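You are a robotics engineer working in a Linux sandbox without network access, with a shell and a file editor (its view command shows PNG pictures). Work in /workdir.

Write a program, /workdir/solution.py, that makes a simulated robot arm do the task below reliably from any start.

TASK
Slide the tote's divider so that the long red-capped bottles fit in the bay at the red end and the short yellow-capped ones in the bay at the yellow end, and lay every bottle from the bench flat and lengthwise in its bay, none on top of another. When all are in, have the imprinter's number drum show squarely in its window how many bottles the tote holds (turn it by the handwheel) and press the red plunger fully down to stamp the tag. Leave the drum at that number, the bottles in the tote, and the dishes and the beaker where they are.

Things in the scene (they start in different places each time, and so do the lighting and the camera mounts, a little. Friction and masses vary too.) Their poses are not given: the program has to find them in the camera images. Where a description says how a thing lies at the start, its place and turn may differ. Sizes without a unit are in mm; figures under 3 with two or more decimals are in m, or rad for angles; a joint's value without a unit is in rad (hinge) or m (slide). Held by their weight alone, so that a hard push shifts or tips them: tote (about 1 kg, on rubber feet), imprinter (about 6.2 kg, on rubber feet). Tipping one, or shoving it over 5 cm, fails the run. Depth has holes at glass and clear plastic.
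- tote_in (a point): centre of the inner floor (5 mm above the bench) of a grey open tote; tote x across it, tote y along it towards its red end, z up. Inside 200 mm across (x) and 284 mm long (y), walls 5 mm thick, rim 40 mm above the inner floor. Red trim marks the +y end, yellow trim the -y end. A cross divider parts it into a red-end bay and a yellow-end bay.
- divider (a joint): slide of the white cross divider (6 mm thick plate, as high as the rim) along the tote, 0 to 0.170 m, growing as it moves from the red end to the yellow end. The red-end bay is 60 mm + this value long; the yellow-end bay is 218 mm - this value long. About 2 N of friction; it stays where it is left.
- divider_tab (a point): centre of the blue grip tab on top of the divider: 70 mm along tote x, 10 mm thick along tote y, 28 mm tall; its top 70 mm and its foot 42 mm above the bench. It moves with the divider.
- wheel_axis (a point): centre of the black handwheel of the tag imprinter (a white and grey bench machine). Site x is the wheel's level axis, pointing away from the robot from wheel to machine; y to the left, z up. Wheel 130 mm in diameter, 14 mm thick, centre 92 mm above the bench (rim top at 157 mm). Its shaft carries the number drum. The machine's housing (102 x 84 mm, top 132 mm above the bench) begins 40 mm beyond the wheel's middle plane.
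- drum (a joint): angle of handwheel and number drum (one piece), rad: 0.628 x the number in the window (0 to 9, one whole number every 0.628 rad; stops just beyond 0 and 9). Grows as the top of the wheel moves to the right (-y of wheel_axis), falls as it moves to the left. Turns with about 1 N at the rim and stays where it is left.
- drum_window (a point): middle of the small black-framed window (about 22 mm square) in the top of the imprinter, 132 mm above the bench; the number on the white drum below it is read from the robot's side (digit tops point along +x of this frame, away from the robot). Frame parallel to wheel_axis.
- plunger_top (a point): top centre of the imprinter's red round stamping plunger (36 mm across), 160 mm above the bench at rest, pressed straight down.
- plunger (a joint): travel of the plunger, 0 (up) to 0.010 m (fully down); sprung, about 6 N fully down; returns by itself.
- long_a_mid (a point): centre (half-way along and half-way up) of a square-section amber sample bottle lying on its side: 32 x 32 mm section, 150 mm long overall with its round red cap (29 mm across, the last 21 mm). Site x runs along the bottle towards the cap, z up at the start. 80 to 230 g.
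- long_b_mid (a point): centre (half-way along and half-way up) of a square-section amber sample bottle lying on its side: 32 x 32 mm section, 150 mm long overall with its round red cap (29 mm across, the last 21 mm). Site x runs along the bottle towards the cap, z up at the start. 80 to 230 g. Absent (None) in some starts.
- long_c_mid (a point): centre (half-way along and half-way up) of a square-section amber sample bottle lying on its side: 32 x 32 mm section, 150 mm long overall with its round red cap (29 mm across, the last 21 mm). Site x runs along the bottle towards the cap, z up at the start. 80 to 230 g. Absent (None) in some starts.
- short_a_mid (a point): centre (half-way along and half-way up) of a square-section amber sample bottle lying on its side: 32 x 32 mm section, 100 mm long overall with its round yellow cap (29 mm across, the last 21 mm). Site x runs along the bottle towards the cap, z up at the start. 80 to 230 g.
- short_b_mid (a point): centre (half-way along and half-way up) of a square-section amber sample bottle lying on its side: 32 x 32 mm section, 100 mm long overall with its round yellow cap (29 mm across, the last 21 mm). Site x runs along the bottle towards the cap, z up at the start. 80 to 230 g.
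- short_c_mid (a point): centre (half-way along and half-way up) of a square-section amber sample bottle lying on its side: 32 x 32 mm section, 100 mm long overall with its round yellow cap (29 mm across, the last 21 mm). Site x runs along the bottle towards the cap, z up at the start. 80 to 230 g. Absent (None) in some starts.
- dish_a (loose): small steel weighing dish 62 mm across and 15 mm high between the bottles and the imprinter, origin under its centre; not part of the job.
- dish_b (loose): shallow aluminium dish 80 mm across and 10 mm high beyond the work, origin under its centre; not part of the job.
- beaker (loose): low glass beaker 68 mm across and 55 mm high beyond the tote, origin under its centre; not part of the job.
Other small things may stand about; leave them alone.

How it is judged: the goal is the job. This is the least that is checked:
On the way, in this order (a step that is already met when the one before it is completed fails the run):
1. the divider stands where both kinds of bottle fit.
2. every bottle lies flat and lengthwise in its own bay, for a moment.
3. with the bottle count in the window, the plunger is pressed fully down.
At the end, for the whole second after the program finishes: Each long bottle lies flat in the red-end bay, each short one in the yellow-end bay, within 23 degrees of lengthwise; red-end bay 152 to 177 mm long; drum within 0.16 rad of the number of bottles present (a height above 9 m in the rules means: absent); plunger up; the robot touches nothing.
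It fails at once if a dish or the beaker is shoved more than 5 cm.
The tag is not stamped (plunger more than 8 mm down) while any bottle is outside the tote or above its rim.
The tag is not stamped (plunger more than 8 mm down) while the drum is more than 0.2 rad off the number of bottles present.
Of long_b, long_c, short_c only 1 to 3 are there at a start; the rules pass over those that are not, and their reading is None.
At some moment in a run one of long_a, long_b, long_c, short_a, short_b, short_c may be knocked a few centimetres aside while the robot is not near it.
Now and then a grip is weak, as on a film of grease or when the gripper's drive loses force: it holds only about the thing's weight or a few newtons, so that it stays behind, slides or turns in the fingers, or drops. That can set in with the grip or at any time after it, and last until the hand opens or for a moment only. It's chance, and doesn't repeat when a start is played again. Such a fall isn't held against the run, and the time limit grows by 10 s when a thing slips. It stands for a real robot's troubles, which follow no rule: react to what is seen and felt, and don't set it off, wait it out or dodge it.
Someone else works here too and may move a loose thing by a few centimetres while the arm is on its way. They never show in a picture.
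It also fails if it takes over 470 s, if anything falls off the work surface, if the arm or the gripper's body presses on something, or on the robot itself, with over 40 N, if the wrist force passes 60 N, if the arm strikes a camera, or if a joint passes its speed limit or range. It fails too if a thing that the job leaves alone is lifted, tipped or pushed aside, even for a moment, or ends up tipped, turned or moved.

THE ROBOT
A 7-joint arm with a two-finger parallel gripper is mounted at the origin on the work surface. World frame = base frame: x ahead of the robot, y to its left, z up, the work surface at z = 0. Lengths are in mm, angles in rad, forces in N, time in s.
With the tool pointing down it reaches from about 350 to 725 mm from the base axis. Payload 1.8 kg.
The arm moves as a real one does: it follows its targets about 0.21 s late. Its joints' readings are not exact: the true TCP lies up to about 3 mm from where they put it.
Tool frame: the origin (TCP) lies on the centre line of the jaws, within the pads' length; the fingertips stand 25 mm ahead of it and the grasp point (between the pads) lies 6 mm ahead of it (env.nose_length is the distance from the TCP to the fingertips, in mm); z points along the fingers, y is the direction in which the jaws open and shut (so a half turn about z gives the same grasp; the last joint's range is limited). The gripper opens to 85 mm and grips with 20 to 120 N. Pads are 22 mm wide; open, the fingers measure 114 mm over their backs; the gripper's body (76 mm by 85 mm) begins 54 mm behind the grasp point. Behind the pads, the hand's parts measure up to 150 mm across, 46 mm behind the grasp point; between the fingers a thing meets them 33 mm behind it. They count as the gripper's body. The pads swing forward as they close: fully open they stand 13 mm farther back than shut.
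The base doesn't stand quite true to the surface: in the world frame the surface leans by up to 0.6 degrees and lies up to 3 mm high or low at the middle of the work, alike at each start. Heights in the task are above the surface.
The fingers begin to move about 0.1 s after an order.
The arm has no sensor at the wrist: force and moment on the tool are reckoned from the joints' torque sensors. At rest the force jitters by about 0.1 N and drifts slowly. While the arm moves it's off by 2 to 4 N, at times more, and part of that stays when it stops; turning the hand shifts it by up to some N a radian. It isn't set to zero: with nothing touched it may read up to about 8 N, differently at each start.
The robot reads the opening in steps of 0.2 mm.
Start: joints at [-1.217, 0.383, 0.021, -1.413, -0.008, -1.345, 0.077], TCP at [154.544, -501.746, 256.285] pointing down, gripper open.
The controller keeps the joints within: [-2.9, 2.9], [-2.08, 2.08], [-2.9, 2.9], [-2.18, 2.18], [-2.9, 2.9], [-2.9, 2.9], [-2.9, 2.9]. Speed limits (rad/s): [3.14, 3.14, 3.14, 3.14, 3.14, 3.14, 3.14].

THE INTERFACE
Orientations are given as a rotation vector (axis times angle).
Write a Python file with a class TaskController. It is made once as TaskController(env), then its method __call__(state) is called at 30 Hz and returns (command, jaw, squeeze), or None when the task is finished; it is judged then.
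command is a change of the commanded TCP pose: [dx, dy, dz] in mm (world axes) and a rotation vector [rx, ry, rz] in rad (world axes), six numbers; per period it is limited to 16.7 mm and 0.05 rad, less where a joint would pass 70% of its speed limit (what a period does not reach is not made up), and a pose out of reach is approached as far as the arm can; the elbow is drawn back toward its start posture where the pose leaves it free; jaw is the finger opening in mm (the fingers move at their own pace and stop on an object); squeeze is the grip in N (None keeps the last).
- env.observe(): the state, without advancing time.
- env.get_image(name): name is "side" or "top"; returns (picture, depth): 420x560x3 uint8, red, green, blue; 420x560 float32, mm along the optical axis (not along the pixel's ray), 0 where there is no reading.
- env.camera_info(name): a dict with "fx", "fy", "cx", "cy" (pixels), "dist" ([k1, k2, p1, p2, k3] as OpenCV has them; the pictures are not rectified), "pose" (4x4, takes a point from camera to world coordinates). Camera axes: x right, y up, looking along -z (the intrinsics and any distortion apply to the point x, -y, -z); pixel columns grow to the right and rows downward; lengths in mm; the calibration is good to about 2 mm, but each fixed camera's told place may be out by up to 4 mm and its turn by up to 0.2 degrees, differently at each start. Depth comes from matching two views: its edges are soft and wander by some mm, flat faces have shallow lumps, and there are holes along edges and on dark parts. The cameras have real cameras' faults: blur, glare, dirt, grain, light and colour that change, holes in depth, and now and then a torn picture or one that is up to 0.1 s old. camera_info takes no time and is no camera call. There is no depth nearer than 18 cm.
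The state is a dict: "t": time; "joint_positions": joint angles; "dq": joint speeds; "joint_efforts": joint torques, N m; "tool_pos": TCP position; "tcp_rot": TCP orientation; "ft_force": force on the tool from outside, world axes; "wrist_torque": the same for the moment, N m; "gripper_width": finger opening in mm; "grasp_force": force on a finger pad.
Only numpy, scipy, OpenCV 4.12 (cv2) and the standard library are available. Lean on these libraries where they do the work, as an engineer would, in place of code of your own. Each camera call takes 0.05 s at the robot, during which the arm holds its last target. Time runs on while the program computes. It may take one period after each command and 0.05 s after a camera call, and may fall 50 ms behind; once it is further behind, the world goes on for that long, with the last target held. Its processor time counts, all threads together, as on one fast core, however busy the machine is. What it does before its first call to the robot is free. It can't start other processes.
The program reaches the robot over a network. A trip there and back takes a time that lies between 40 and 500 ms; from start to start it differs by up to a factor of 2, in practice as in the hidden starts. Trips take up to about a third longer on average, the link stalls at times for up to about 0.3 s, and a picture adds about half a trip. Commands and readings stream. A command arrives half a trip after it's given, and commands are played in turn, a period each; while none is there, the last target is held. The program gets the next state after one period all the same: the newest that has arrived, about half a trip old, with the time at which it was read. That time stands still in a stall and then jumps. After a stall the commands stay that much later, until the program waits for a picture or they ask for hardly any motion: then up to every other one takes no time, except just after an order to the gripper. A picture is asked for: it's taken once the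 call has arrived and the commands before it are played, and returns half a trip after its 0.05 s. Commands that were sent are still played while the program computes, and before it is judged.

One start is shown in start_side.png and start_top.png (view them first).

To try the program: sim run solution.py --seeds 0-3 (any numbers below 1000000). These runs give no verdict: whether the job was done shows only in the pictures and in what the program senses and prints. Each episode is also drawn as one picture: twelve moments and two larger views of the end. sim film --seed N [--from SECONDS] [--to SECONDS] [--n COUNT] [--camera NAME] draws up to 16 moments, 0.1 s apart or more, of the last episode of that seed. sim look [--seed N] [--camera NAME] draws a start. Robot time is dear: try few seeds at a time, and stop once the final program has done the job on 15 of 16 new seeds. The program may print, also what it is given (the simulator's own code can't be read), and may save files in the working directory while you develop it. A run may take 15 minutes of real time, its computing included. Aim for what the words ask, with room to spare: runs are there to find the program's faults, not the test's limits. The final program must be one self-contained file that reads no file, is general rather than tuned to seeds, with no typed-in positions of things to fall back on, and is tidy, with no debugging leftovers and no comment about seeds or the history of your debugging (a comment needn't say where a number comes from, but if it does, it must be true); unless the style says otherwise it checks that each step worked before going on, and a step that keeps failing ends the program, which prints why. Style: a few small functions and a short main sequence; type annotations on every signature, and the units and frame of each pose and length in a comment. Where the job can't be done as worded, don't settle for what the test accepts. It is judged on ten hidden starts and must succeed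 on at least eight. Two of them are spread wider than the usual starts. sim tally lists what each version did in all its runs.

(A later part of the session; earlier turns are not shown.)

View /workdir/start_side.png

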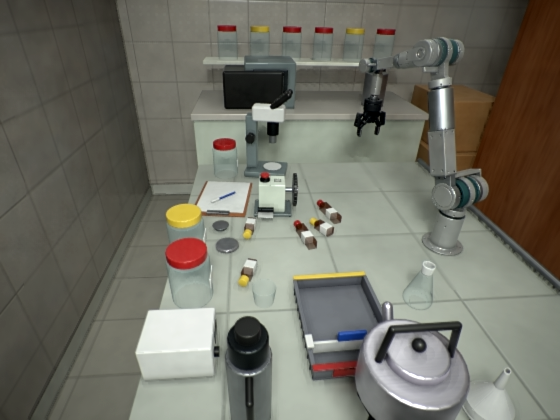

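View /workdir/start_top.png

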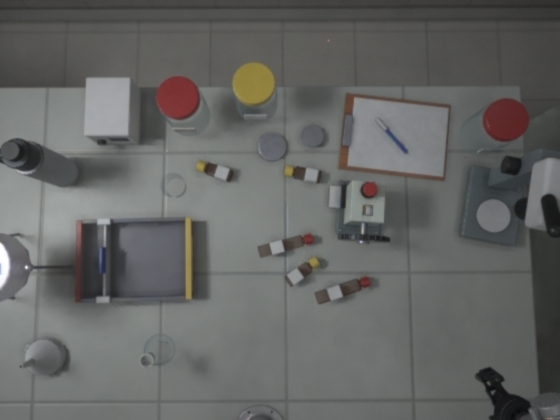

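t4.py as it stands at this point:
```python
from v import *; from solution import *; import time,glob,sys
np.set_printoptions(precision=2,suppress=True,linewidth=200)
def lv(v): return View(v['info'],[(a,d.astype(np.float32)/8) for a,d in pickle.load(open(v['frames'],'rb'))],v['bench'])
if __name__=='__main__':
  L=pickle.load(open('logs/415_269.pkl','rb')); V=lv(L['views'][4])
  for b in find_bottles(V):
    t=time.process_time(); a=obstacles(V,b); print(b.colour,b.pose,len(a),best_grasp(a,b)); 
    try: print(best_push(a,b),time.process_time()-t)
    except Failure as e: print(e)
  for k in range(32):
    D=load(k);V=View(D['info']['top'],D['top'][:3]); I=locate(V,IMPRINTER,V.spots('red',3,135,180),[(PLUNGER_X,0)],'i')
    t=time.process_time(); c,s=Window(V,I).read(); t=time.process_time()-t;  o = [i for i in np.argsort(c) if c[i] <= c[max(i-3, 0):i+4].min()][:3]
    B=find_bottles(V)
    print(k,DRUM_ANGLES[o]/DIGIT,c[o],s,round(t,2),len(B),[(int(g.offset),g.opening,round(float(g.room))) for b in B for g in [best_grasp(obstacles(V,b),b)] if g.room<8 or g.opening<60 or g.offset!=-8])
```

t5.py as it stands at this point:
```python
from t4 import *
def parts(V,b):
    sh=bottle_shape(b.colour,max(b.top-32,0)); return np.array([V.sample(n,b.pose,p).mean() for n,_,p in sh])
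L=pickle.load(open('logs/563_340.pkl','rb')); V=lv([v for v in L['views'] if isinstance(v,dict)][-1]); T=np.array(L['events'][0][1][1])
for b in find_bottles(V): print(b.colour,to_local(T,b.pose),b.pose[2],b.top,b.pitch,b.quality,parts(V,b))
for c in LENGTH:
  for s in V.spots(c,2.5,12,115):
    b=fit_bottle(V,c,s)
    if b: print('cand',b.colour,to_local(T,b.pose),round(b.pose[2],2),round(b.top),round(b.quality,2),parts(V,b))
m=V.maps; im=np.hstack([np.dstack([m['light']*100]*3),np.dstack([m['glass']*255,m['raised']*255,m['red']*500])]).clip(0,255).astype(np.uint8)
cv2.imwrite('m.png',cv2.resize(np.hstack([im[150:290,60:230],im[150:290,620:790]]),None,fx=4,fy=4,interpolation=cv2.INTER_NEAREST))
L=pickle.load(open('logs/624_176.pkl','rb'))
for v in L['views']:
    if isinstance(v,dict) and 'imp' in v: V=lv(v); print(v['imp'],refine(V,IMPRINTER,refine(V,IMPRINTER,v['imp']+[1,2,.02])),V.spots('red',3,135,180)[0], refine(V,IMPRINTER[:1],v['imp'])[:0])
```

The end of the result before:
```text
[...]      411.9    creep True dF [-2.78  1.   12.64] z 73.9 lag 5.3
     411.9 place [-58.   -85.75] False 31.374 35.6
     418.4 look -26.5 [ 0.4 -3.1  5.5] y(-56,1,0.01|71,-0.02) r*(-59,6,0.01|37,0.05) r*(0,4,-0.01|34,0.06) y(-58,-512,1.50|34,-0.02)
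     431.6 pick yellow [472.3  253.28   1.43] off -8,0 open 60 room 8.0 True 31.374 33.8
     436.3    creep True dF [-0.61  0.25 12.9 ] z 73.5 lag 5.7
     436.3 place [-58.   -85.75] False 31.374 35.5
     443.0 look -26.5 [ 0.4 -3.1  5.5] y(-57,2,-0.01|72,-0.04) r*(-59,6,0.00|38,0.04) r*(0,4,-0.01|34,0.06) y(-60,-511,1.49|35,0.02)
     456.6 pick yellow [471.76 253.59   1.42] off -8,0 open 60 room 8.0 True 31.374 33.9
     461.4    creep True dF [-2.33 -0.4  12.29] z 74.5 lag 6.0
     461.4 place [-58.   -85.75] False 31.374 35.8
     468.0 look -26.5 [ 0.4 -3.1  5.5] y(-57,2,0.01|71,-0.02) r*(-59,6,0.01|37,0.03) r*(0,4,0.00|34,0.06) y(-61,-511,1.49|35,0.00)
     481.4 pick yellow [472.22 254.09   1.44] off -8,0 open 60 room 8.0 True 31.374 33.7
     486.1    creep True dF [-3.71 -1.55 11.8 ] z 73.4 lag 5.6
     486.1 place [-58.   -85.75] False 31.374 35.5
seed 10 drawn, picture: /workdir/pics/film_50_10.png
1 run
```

```bash
cd /workdir; cat > t5.py <<'E'
from t4 import *
import os,collections
g=collections.defaultdict(list)
for f in glob.glob('logs/v*'): g[f.split('_')[0]].append(f)
run=max(g,key=lambda k:len(g[k])); info=load(10)['info']['top']
V=lv(dict(info=info,frames=run+'_4.pkl',bench=None)); T=refine(V,TOTE,np.array([540.46,328.6,-.15]))
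def parts(V,b):
    sh=bottle_shape(b.colour,max(b.top-32,0)); return np.array([V.sample(n,b.pose,p).mean() for n,_,p in sh])
for s in V.spots('yellow',2.5,12,115):
    sh=bottle_shape('yellow',8); p=swing(V,sh,s,(39.5,0)); q=refine(V,sh,p)
    print(to_local(T,s),to_local(T,p),p[2],V.sample('glass',p,sh[1][2]).mean(),to_local(T,q),np.array([V.sample(n,q,pp).mean() for n,_,pp in sh]),fit_bottle(V,'yellow',s) is not None)
m=V.maps; im=np.hstack([np.dstack([m['light']*100]*3),np.dstack([m['glass']*255,m['raised']*255,m['yellow']*300])]).clip(0,255).astype(np.uint8)
cv2.imwrite('m.png',cv2.resize(np.hstack([im[160:300,80:250],im[160:300,640:810]]),None,fx=4,fy=4,interpolation=cv2.INTER_NEAREST)); print(run)
E
OMP_NUM_THREADS=1 python3 t5.py
```

View /workdir/m.png

```text
[ 113.7  -424.33] [  74.6  -429.98] 0.0 0.9396537275574135 [  74.25 -429.86] [0.33 0.95 0.56 0.89 0.  ] True
[  71.85 -148.1 ] [  32.63 -143.44] -0.2617993877991496 0.0 [  36.96 -145.91] [0.32 0.   0.51 0.51 0.  ] False
[  32.73 -147.95] [  71.83 -142.3 ] -3.141592653589793 0.0 [  68.77 -142.96] [0.33 0.   0.59 0.58 0.08] False
[ -55.45 -145.06] [ -57.67 -105.62] -1.6580627893946132 0.2728697912469394 [-58.41 -82.19] [0.36 0.91 0.75 0.91 0.01] False
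[ -22.32 -599.76] [ -61.54 -595.1 ] -0.2617993877991496 0.9425865545379823 [ -61.97 -595.88] [0.31 0.96 0.61 0.88 0.01] True
logs/v4096000540
```

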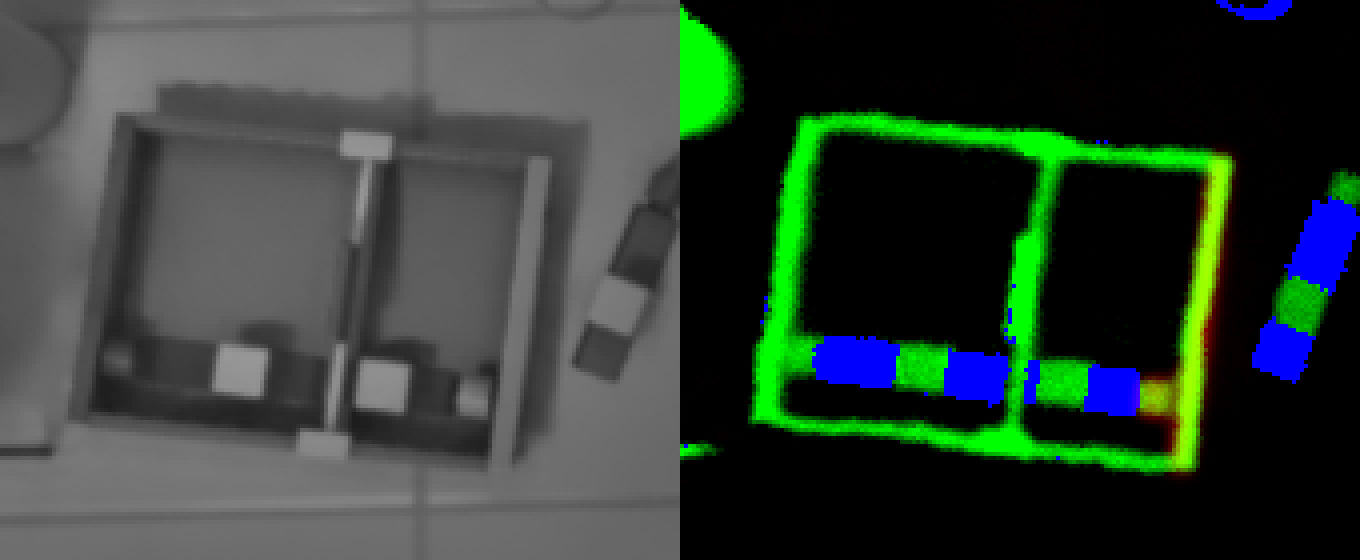

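```bash
cd /workdir && cat -n solution.py | sed -n 1,460p
```

```bash
cd /workdir && cat -n solution.py | sed -n 460,900p
```

```bash
cd /workdir && cat devtail.py t4.py t5.py v.py; ls logs | wc -l; ls logs | sed 's/_.*//' | sort | uniq -c; sim tally | tail -30
```

```text
     1	"""Sort the bottles into the tote, set the imprinter's drum to their number and stamp the tag.
     2	
     3	Lengths are in mm, angles in rad, forces in N and times in s. A "pose" is (x, y, yaw) in the world
     4	frame as the top camera sees it; a "height" is measured from the bench.
     5	"""
     6	from __future__ import annotations
     7	
     8	from dataclasses import dataclass, replace
     9	from itertools import product
    10	from typing import Any, Callable, Generator
    11	
    12	import cv2
    13	import numpy as np
    14	from scipy import ndimage, optimize, spatial
    15	from scipy.spatial.transform import Rotation
    16	
    17	Array = np.ndarray
    18	Steps = Generator[Array, None, Any]  # yields one TCP command (mm and rad, world axes) per period
    19	
    20	# Tote frame (x across, y towards the red end), mm.
    21	TOTE_HALF = np.array([100.0, 142.0])
    22	FLOOR_HEIGHT, TAB_HEIGHT, TAB_THICKNESS = 5.0, 70.0, 10.0
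    23	DIVIDER_Y = -25.0  # middle of the divider with bays of 164 and 114
    24	LANES = (-58.0, 0.0, 58.0)  # x of the bottles in a bay
    25	
    26	# Imprinter frame (origin under the wheel's centre, x along its axis), mm.
    27	AXIS_HEIGHT, HOUSING_HEIGHT, PLUNGER_HEIGHT = 92.0, 132.0, 160.0
    28	WINDOW_X, PLUNGER_X = 70.0, 119.0
    29	WHEEL_THICKNESS = 14.0
    30	DIGIT = np.pi / 5  # rad of drum per number
    31	
    32	LENGTH = {"red": 150.0, "yellow": 100.0}  # mm, by cap colour
    33	BOTTLE_WIDTH = 32.0  # mm
    34	LABEL_X = -23.5  # middle of the 35 mm label, from the bottle's middle towards its cap, mm
    35	
    36	
    37	class Failure(Exception):
    38	    """A step that cannot be made to work."""
    39	
    40	
    41	def wrap(angle: Any, period: float = 2 * np.pi) -> Any:
    42	    """The equivalent angle nearest to zero, rad."""
    43	    return (angle + period / 2) % period - period / 2
    44	
    45	
    46	def to_world(pose: Array, local: Any) -> Array:
    47	    """World xy (mm) of points given in the frame of a pose."""
    48	    x, y = np.moveaxis(np.asarray(local, float)[..., :2], -1, 0)
    49	    c, s = np.cos(pose[..., 2]), np.sin(pose[..., 2])
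    50	    return np.stack([pose[..., 0] + c * x - s * y, pose[..., 1] + s * x + c * y], -1)
    51	
    52	
    53	def to_local(pose: Array, world: Array) -> Array:
    54	    """World points as xy (mm) in the frame of a pose."""
    55	    return to_world(np.array([0, 0, -pose[2]]), world[..., :2] - pose[:2])
    56	
    57	
    58	# ---------------------------------------------------------------- seeing
    59	
    60	
    61	def feature_maps(rgb: Array, height: Array, glass: Array) -> dict[str, Array]:
    62	    """What each pixel looks like, from white-balanced colours, heights (mm) and lasting holes in the depth."""
    63	    rgb = rgb / (cv2.GaussianBlur(rgb.mean(2), (0, 0), 30)[..., None] + 0.02)
    64	    r, g, b = np.moveaxis(rgb, 2, 0)
    65	    return {
    66	        "red": np.minimum(r - 2 * g + b, r - b).clip(0),
    67	        "yellow": (g - b - abs(r - g) / 2).clip(0),
    68	        "blue": (b - np.maximum(r, g)).clip(0),
    69	        "light": rgb.mean(2),
    70	        "height": height,
    71	        "glass": glass,
    72	        "raised": np.clip((height - 10) / 32, 0, 1) * (height < 120),
    73	        "solid": np.clip((height - 12) / 12, glass, 1),
    74	        "tall": np.clip((height - 50) / 60, 0, 1),
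    75	        "lid": np.clip((height - 100) / 30, 0, 1),
    76	    }
    77	
    78	
    79	class View:
    80	    """Several frames of the top camera merged into maps with one value per pixel."""
    81	
    82	    def __init__(self, info: dict, frames: list[tuple[Array, Array]], bench: Array | None = None) -> None:
    83	        self.info = info
    84	        rgb = np.median([picture for picture, _ in frames], 0).astype(np.float32)
    85	        depths = np.array([depth for _, depth in frames])  # mm along the optical axis
    86	        readings = (depths > 0).sum(0)
    87	        seen = readings > 0
    88	        row, col = np.indices(seen.shape)
    89	        rays = np.dstack([(col - info["cx"]) / info["fx"], (info["cy"] - row) / info["fy"], -np.ones(row.shape)])
    90	        self.rays = rays @ info["pose"][:3, :3].T  # world axes
    91	        eye = info["pose"][:3, 3]  # world, mm
    92	        glass_depth = (25 - eye[2]) / self.rays[..., 2]  # Holes are taken to lie at a bottle's height.
    93	        cloud = eye + self.rays * np.where(seen, depths.sum(0) / np.maximum(readings, 1), glass_depth)[..., None]
    94	        self.xy = cloud[..., :2]  # world, mm
    95	        self.in_reach = (self.xy[..., 0] > 150) & (np.linalg.norm(self.xy, axis=2) < 850)
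    96	        flat = seen & self.in_reach & (abs(cloud[..., 2]) < 20)
    97	        self.bench = fit_plane(cloud[flat][::7]) if bench is None else bench
    98	        height = np.where(seen, cloud[..., 2] - self.bench_z(self.xy), 0)
    99	        self.grey = rgb @ np.array([0.3, 0.59, 0.11])
   100	        self.maps = feature_maps(rgb / np.median(rgb[flat], 0), height, 1.0 - seen)
   101	
   102	    def bench_z(self, xy: Array) -> Array:
   103	        """World z (mm) of the bench under world xy."""
   104	        return xy @ self.bench[:2] + self.bench[2]
   105	
   106	    def pixels(self, xy: Array, height: Any) -> Array:
   107	        """(row, column) of points at world xy and a height."""
   108	        point = np.concatenate([xy, (self.bench_z(xy) + height)[..., None]], -1)
   109	        x, y, z = np.moveaxis((point - self.info["pose"][:3, 3]) @ self.info["pose"][:3, :3], -1, 0)
   110	        return np.array([self.info["cy"] + self.info["fy"] * y / z, self.info["cx"] - self.info["fx"] * x / z])
   111	
   112	    def sample(self, name: str, poses: Array, points: Array) -> Array:
   113	        """A map's values at points (x, y, height) in the frame of each pose."""
   114	        pixels = self.pixels(to_world(poses[..., None, :], points), points[:, 2])
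   115	        return ndimage.map_coordinates(self.maps[name], pixels, order=1)
   116	
   117	    def spots(self, colour: str, size: float, low: float, high: float) -> Array:
   118	        """World xy (mm) of the peaks of a colour, smoothed over size pixels, between two heights."""
   119	        height = self.maps["height"]
   120	        smooth = cv2.GaussianBlur(self.maps[colour] * ((height > low) & (height < high)), (0, 0), size)
   121	        peaks = (smooth == ndimage.maximum_filter(smooth, 9)) & (smooth > 0.1 / size) & self.in_reach
   122	        return np.array([self.xy[r, c] for r, c in np.argwhere(peaks)]).reshape(-1, 2)
   123	
   124	
   125	def fit_plane(points: Array) -> Array:
   126	    """(a, b, c) of the plane z = ax + by + c through most of the world points, mm."""
   127	    terms = np.c_[points[:, :2], np.ones(len(points))]
   128	    return optimize.least_squares(lambda c: terms @ c - points[:, 2], np.zeros(3), loss="cauchy", f_scale=3).x
   129	
   130	
   131	def patch(x0: float, x1: float, y0: float, y1: float, height: float) -> Array:
   132	    """Points (x, y, height) that cover a level rectangle in a thing's own frame, mm."""
   133	    xs, ys = (np.linspace(a, b, 2 * int(np.ceil((b - a) / 3)) + 1)[1::2] for a, b in ((x0, x1), (y0, y1)))
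   134	    return np.array([(x, y, height) for x in xs for y in ys])
   135	
   136	
   137	Shape = list[tuple[str, float, Array]]  # parts of a thing: map it shows in, weight, points
   138	
   139	
   140	def score(view: View, shape: Shape, poses: Array) -> Array:
   141	    """How well a shape fits the view at each pose."""
   142	    return sum(weight * view.sample(name, poses, points).mean(-1) for name, weight, points in shape)
   143	
   144	
   145	def refine(view: View, shape: Shape, pose: Array) -> Array:
   146	    """The best-fitting pose near the given one."""
   147	    steps = np.array([4, 4, 0.05])
   148	    options = {"initial_simplex": np.vstack([np.zeros(3), np.eye(3)]), "xatol": 0.03, "fatol": 1e-4}
   149	    best = optimize.minimize(lambda d: -score(view, shape, pose + d * steps), np.zeros(3),
   150	                             method="Nelder-Mead", options=options)
   151	    return pose + best.x * steps
   152	
   153	
   154	def swing(view: View, shape: Shape, spot: Array, anchor: tuple[float, float]) -> Array:
   155	    """The best pose among those that put the shape's anchor (own frame, mm) on a spot (world xy)."""
   156	    poses = np.c_[np.zeros((72, 2)), np.linspace(-np.pi, np.pi, 72, endpoint=False)]
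   157	    poses[:, :2] = spot - to_world(poses, anchor)
   158	    return poses[np.argmax(score(view, shape, poses))]
   159	
   160	
   161	def locate(view: View, shape: Shape, spots: Array, anchors: list[tuple[float, float]], name: str) -> Array:
   162	    """The pose of the one thing with this shape that has one of the anchors on one of the spots."""
   163	    poses = np.array([swing(view, shape, spot, anchor) for spot in spots for anchor in anchors])
   164	    if not len(poses):
   165	        raise Failure(f"the {name} is not in sight")
   166	    return refine(view, shape, refine(view, shape, poses[np.argmax(score(view, shape, poses))]))
   167	
   168	
   169	# Shapes in the tote frame and in the imprinter frame, mm.
   170	TOTE: Shape = [
   171	    ("red", 1, patch(-107, 107, 139, 153, 41)),
   172	    ("yellow", 1, patch(-107, 107, -153, -139, 41)),
   173	    ("raised", 1, np.vstack([patch(-107, -99, -140, 140, 43), patch(99, 107, -140, 140, 43)])),
   174	]
   175	DIVIDER: Shape = [  # its blue tab and the white saddles on which it rides the rim
   176	    ("blue", 0.5, patch(-35, 35, -7, 7, 58)),
   177	    ("light", 1, np.vstack([patch(-108, -99, -14, 14, 47), patch(99, 108, -14, 14, 47)])),
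   178	]
   179	IMPRINTER: Shape = [
   180	    ("red", 0.3, patch(PLUNGER_X - 16, PLUNGER_X + 16, -16, 16, 155)),
   181	    ("lid", 2, patch(40, 142, -42, 42, HOUSING_HEIGHT)),
   182	    ("tall", 0.5, np.vstack([patch(-9, 9, y - 2, y + 2, AXIS_HEIGHT + np.sqrt(65**2 - y * y) / 2)
   183	                             for y in range(-62, 63, 4)])),
   184	]
   185	
   186	
   187	def bottle_shape(colour: str, base: float) -> Shape:
   188	    """Cap, glass, label, outline and surroundings of a bottle whose underside is at the height base."""
   189	    end, mid = LENGTH[colour] / 2, base + BOTTLE_WIDTH / 2
   190	    return [
   191	        (colour, 0.7, patch(end - 22, end + 1, -14, 14, mid)),
   192	        ("glass", 1, np.vstack([patch(-6, end - 25, -17, 17, mid + 8), patch(-end, -41, -17, 17, mid + 8)])),
   193	        ("raised", 0.8, patch(-41, -6, -15, 15, base + BOTTLE_WIDTH)),
   194	        ("solid", 1, patch(-end - 1, end - 25, -18, 18, mid)),
   195	        ("solid", -0.5, np.vstack([patch(-end, end, -26, -20, mid), patch(-end, end, 20, 26, mid)])),
   196	    ]
   197	
   198	
   199	@dataclass
   200	class Bottle:
   201	    colour: str
   202	    pose: Array  # of its middle, x towards the cap
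   203	    top: float  # height of its upper face at the label, mm
   204	    pitch: float  # rad, positive with the cap end up
   205	    quality: float
   206	
   207	    def outline(self) -> Array:
   208	        """World xy (mm) of points along its axis."""
   209	        return to_world(self.pose, np.outer(np.linspace(-0.5, 0.5, 25), [LENGTH[self.colour], 0]))
   210	
   211	
   212	def fit_bottle(view: View, colour: str, spot: Array) -> Bottle | None:
   213	    """The bottle whose cap is at the spot (world xy), if there is one."""
   214	    cap_x = LENGTH[colour] / 2 - 10.5
   215	    row, col = np.unravel_index(np.argmin(np.abs(view.xy - spot).sum(2)), view.grey.shape)
   216	    base = max(view.maps["height"][row, col] - 30, 0)
   217	    shape = bottle_shape(colour, base)
   218	    pose = swing(view, shape, spot, (cap_x, 0))
   219	    if view.sample("glass", pose, shape[1][2]).mean() < 0.4:
   220	        return None
   221	    pose = refine(view, shape, pose)
   222	    top = float(np.median(view.sample("height", pose, patch(-33, -14, -8, 8, base + 32))))
   223	    cap_top = float(np.median(view.sample("height", pose, patch(cap_x - 5, cap_x + 5, -5, 5, base + 29))))
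   224	    shape = bottle_shape(colour, max(top - BOTTLE_WIDTH, 0))
   225	    pose = refine(view, shape, pose)
   226	    cap, glass, label = (view.sample(name, pose, points).mean() for name, _, points in shape[:3])
   227	    if cap < 0.05 or glass < 0.7 or label < 0.3 or top < 24:
   228	        return None
   229	    pitch = float(np.arctan2(cap_top + 4 - top, cap_x - LABEL_X))  # A level bottle's round cap reads 4 mm lower.
   230	    return Bottle(colour, pose, top, pitch, glass + label + min(cap, 0.2))
   231	
   232	
   233	def find_bottles(view: View) -> list[Bottle]:
   234	    """All lying bottles in sight, without fits that reuse parts of a better one."""
   235	    fits = [fit_bottle(view, colour, spot) for colour in LENGTH for spot in view.spots(colour, 2.5, 12, 115)]
   236	    bottles: list[Bottle] = []
   237	    for fit in sorted(filter(None, fits), key=lambda b: -b.quality):
   238	        taken = np.vstack([np.zeros((1, 2))] + [b.outline() for b in bottles if fit.top < b.top + 15])
   239	        if np.mean(spatial.distance.cdist(fit.outline(), taken).min(1) < 18) < 0.25:
   240	            bottles.append(fit)
   241	    return bottles
   242	
   243	
   244	def find_divider(view: View, tote: Array) -> float:
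   245	    """y (mm, tote frame) of the divider."""
   246	    ys = np.arange(-100, 90, 0.25)
   247	    poses = np.c_[to_world(tote, np.outer(ys, [0, 1])), np.full(len(ys), tote[2])]
   248	    return float(ys[np.argmax(score(view, DIVIDER, poses))])
   249	
   250	
   251	# ---------------------------------------------------------------- reading the drum
   252	
   253	DRUM_ANGLES = np.arange(-0.25, 9.26, 0.05) * DIGIT  # rad, the angles the drum may have
   254	DRUM_RADIUS = 38.0  # mm
   255	NUMERALS = ("abcdef", "bc", "abged", "abgcd", "fgbc", "afgcd", "afgedc", "abc", "abcdefg", "abfgcd")
   256	SEGMENTS = {  # middle (up, left) and half sizes of the seven segments, mm on the drum
   257	    "a": (7.7, 0, 1.1, 5.7), "g": (0, 0, 1.1, 5.7), "d": (-7.7, 0, 1.1, 5.7),
   258	    "f": (3.85, 4.6, 5, 1.1), "b": (3.85, -4.6, 5, 1.1), "e": (-3.85, 4.6, 5, 1.1), "c": (-3.85, -4.6, 5, 1.1),
   259	}
   260	
   261	
   262	def box(x: Array, y: Array, half_x: float, half_y: float) -> Array:
   263	    """1 inside a centred rectangle and 0 outside, with a soft edge; mm."""
   264	    return np.clip(0.5 + (half_x - abs(x)) / 0.8, 0, 1) * np.clip(0.5 + (half_y - abs(y)) / 0.8, 0, 1)
   265	
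   266	
   267	class Window:
   268	    """The few pixels that show the drum's window, and a drawing of the window to compare them with."""
   269	
   270	    def __init__(self, view: View, imprinter: Array) -> None:
   271	        middle = to_world(imprinter, (WINDOW_X, 0))
   272	        row, col = view.pixels(middle, HOUSING_HEIGHT).round().astype(int)
   273	        crop = view.grey[row - 9:row + 10, col - 9:col + 10]
   274	        fine = np.mgrid[-28:29, -28:29] / 3 + np.array([row, col])[:, None, None]
   275	        rays = np.dstack([ndimage.map_coordinates(view.rays[..., i], fine, order=1) for i in range(3)])
   276	        eye = view.info["pose"][:3, 3]
   277	        hits = eye + rays * (view.bench_z(middle) + HOUSING_HEIGHT - eye[2]) / rays[..., 2:]
   278	        self.xy = to_local(imprinter, hits) - (WINDOW_X, 0)  # mm on the housing's top, 3 x 3 per pixel
   279	        self.slant = to_local(np.array([0, 0, imprinter[2]]), rays[28, 28] / -rays[28, 28, 2])  # xy per mm down
   280	        self.used = abs(self.xy[1::3, 1::3]).max(2) < 16
   281	        self.seen = crop[self.used] / np.percentile(crop[self.used], 90)
   282	        gaps = spatial.distance.squareform(spatial.distance.pdist(self.xy[1::3, 1::3][self.used]))
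   283	        shadows = np.eye(len(gaps)) + 10 * np.exp(-(gaps / 7) ** 2 / 2)  # covariance of grain plus soft shadows
   284	        self.whiten = np.linalg.inv(np.linalg.cholesky(shadows))
   285	
   286	    def misfit(self, angle: float, fit: Array) -> Array:
   287	        """Grey-level errors of the drawing at a drum angle; fit is its shift (x, y in mm) and blur (pixels)."""
   288	        x, y = np.moveaxis(self.xy - fit[:2], 2, 0)
   289	        x_top, y_top = x - self.slant[0], y - self.slant[1]  # on the frame, which stands 1 mm proud
   290	        frame = np.maximum(box(x, y, 13.1, 12.2), box(x_top, y_top, 13.1, 12.2))
   291	        drum = np.minimum(box(x, y, 11.7, 10.8), box(x_top, y_top, 11.7, 10.8))
   292	        drop, lean = HOUSING_HEIGHT - AXIS_HEIGHT, np.arctan(self.slant[1])
   293	        around = np.arcsin(np.clip((y + drop * self.slant[1]) * np.cos(lean) / DRUM_RADIUS, -1, 1)) - lean
   294	        up = x + self.slant[0] * (drop - DRUM_RADIUS * np.cos(around))
   295	        number = np.round((around + angle) / DIGIT).astype(int)
   296	        left = (around + angle - number * DIGIT) * DRUM_RADIUS
   297	        ink = np.zeros_like(x)
   298	        for name, (mid_up, mid_left, *half) in SEGMENTS.items():
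   299	            lit = np.array([name in numeral for numeral in NUMERALS])[number % 10]
   300	            ink = np.maximum(ink, lit * box(up - mid_up, left - mid_left, *half))
   301	        white = drum * (1 - ink)
   302	        layers = np.dstack([1 - frame, frame - white, white, white * y / 10])  # housing, black, white, its shading
   303	        layers = cv2.GaussianBlur(layers, (0, 0), 3 * fit[2])[1::3, 1::3][self.used]
   304	        usual, trust = np.array([1, 0.3, 0.9, 0]), np.array([0.1, 0.3, 0.3, 0.3])
   305	        terms = np.vstack([self.whiten @ layers, np.diag(trust)])
   306	        wanted = np.r_[self.whiten @ self.seen, trust * usual]
   307	        return terms @ np.linalg.lstsq(terms, wanted, rcond=None)[0] - wanted
   308	
   309	    def read(self) -> tuple[Array, Array]:
   310	        """The cost (minus log likelihood) of each of DRUM_ANGLES, and the window's shift (imprinter xy, mm)."""
   311	        shifts = [np.array([x, y, 0.7]) for x in range(-4, 5) for y in range(-5, 6)]
   312	        fit = min(shifts, key=lambda f: np.sum(self.misfit(7.4 * DIGIT, f) ** 2))  # The window is blank there.
   313	        bounds = ([-8, -8, 0.35, -1], [8, 8, 1.2, 7])
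   314	        for angles in (DRUM_ANGLES[::4], DRUM_ANGLES[::2]):
   315	            angle = min(angles, key=lambda a: np.sum(self.misfit(a, fit) ** 2))
   316	            fit = optimize.least_squares(lambda p: self.misfit(p[3], p[:3]), np.r_[fit, angle], bounds=bounds,
   317	                                         x_scale=[1, 1, 0.2, 0.03], max_nfev=12).x[:3]
   318	        errors = np.array([np.sum(self.misfit(a, fit) ** 2) for a in DRUM_ANGLES])
   319	        return 15 * np.log(errors / errors.min()), fit[:2]
   320	
   321	
   322	def after_turn(cost: Array, turn: float) -> Array:
   323	    """The cost of each drum angle after the hand turned by turn (rad); the wheel may have slipped."""
   324	    moved = DRUM_ANGLES[:, None] - DRUM_ANGLES
   325	    slipped = np.where(abs(moved - turn / 2) < abs(turn) / 2 + 0.05, 5, 15)
   326	    return (cost + np.minimum(((moved - turn) / 0.06) ** 2 / 2, slipped)).min(1)
   327	
   328	
   329	# ---------------------------------------------------------------- moving
   330	
   331	STILL = np.zeros(6)
   332	PARK = np.array([265.0, 0, 330, 0, 0])  # hand pose that leaves the top camera's view of the work free
   333	CRUISE_Z = 220.0  # world z of the TCP (mm) at which the fingers clear the imprinter
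   334	ARM_LENGTH, SHOULDER_Z, WRIST_TO_TCP = 785.0, 214.0, 284.0  # mm; usable shoulder-to-wrist distance
   335	
   336	
   337	def hand_rotation(hand: Array) -> Rotation:
   338	    """World orientation of a hand pose: TCP x, y, z (world, mm), yaw and pitch of the tool's x axis (rad)."""
   339	    return Rotation.from_euler("ZYX", [hand[3], -hand[4], np.pi])
   340	
   341	
   342	def raised(hand: Array, z: float) -> Array:
   343	    """A hand pose lifted to a world z (mm), or as far as the arm reaches there."""
   344	    ceiling = SHOULDER_Z - WRIST_TO_TCP + np.sqrt(max(ARM_LENGTH**2 - hand[:2] @ hand[:2], 0))
   345	    return np.r_[hand[:2], max(hand[2], min(z, ceiling)), hand[3:]]
   346	
   347	
   348	def backed_off(hand: Array, distance: float) -> Array:
   349	    """A hand pose drawn back along its fingers, mm."""
   350	    return hand + np.r_[hand_rotation(hand).apply([0, 0, -distance]), 0, 0]
   351	
   352	
   353	class Arm:
   354	    """Motion primitives. Each is a generator of commands; the hand poses are as in hand_rotation."""
   355	
   356	    def __init__(self, state: dict) -> None:
   357	        self.state, self.hand = state, np.zeros(5)
   358	        self.jaw, self.squeeze = 85.0, 20.0  # mm, N
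   359	        self.sync()
   360	
   361	    def sync(self) -> None:
   362	        """Take the measured pose for the commanded one; valid at rest and out of contact."""
   363	        self.rotation = Rotation.from_rotvec(self.state["tcp_rot"])
   364	        yaw = self.rotation.as_euler("ZYX")[0]
   365	        self.hand = np.r_[self.state["tool_pos"], self.hand[3] + wrap(yaw - self.hand[3]), self.hand[4]]
   366	
   367	    def lag(self) -> float:
   368	        """Distance (mm) from the measured TCP to the commanded one."""
   369	        return float(np.linalg.norm(self.hand[:3] - self.state["tool_pos"]))
   370	
   371	    def step(self, hand: Array) -> Array:
   372	        """The command that leads to a nearby hand pose."""
   373	        rotation = hand_rotation(hand)
   374	        command = np.r_[hand[:3] - self.hand[:3], (rotation * self.rotation.inv()).as_rotvec()]
   375	        self.hand, self.rotation = hand, rotation
   376	        return command
   377	
   378	    def wait(self, seconds: float, done: Callable[[], bool] = lambda: False) -> Steps:
   379	        """Stand still until done() or for the given time."""
   380	        end = self.state["t"] + seconds
   381	        while self.state["t"] < end and not done():
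   382	            yield STILL
   383	
   384	    def glide(self, hand: Array, speed: float = 280) -> Steps:
   385	        """Move in a straight line at a mean speed in mm/s, without waiting for the arm to follow."""
   386	        start, change = self.hand, hand - self.hand
   387	        distance = np.linalg.norm(change[:3])
   388	        seconds = max(distance / speed, np.sqrt(distance / 200), np.linalg.norm(change[3:]) / 0.85)
   389	        for u in np.linspace(0, 1, int(30 * seconds) + 3)[1:]:
   390	            yield self.step(start + change * u * u * (3 - 2 * u))
   391	
   392	    def reach(self, hand: Array) -> Steps:
   393	        """Move and make sure of having arrived, unless something stops the hand."""
   394	        force = np.array(self.state["ft_force"])
   395	        for _ in range(3):
   396	            yield from self.glide(hand)
   397	            yield from self.wait(2.5, lambda: self.lag() < 1)
   398	            if self.lag() < 1.5 or np.linalg.norm(self.state["ft_force"] - force) > 15:
   399	                return
   400	            self.sync()
   401	        raise Failure(f"the hand cannot reach {hand[:3].round()}")
   402	
   403	    def fly(self, hand: Array, cruise_z: float) -> Steps:
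   404	        """Come down on a hand pose from above, crossing at a world z (mm) or as high as the arm can."""
   405	        yield from self.rise_to(cruise_z)
   406	        yield from self.glide(raised(hand, cruise_z))
   407	        yield from self.reach(hand)
   408	
   409	    def push_to(self, hand: Array) -> Steps:
   410	        """Move level against friction, making up for the arm's sideways give."""
   411	        for _ in range(3):
   412	            short = hand[:2] - self.state["tool_pos"][:2]
   413	            if np.linalg.norm(short) < 1.5 or self.lag() > 15:
   414	                return
   415	            yield from self.glide(np.r_[self.hand[:2] + short, hand[2:]], speed=60)
   416	            yield from self.wait(1.3)
   417	
   418	    def creep(self, path: Array, limit: float, lead: float | Array = 5.0) -> Steps:
   419	        """Follow closely spaced hand poses; True if stopped by a force change of limit (N) or by losing a hold.
   420	
   421	        The command never leads the measured TCP by more than lead (mm, one value or one per pose),
   422	        which bounds the contact force however late the readings are.
   423	        """
   424	        force, width = np.array(self.state["ft_force"]), self.state["gripper_width"]
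   425	
   426	        def upset() -> bool:
   427	            return np.linalg.norm(self.state["ft_force"] - force) > limit or self.state["gripper_width"] < width - 4
   428	
   429	        for hand, most in zip(path, np.broadcast_to(lead, len(path))):
   430	            yield from self.wait(2.5, lambda: self.lag() < most or upset())
   431	            if upset() or self.lag() >= most:
   432	                return True
   433	            yield self.step(hand)
   434	        yield from self.wait(2.5, lambda: self.lag() < 0.8 or upset())
   435	        return upset()
   436	
   437	    def way_down(self, z: float) -> Array:
   438	        """Closely spaced hand poses from here straight down to a world z (mm)."""
   439	        return np.linspace(self.hand, np.r_[self.hand[:2], z, self.hand[3:]], int(abs(self.hand[2] - z) / 0.7) + 2)
   440	
   441	    def lower(self, z: float, limit: float, lead: float = 5.0) -> Steps:
   442	        """Creep straight down to a world z (mm); True if something is in the way."""
   443	        return (yield from self.creep(self.way_down(z), limit, lead))
   444	
   445	    def set_down(self, z: float) -> Steps:
   446	        """Lower a held bottle until the TCP is at a world z (mm); True if it went all the way."""
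   447	        path = self.way_down(z)
   448	        over_fallen = abs(path[:, 2] - z - 19) < 8  # Here the fingers would land on the bottle if it slipped out.
   449	        stopped = yield from self.creep(path, limit=12, lead=np.where(over_fallen, 5, 11))
   450	        if stopped:
   451	            yield self.step(np.r_[self.hand[:2], self.state["tool_pos"][2], self.hand[3:]])
   452	        return not stopped
   453	
   454	    def rise_to(self, z: float) -> Steps:
   455	        """Move straight up to a world z (mm), or as high as the arm can."""
   456	        yield from self.glide(raised(self.hand, z))
   457	
   458	    def grip(self, squeeze: float) -> Steps:
   459	        """Close the fingers with a force in N; returns their opening, mm."""
   460	        self.jaw, self.squeeze = 0.0, squeeze
```

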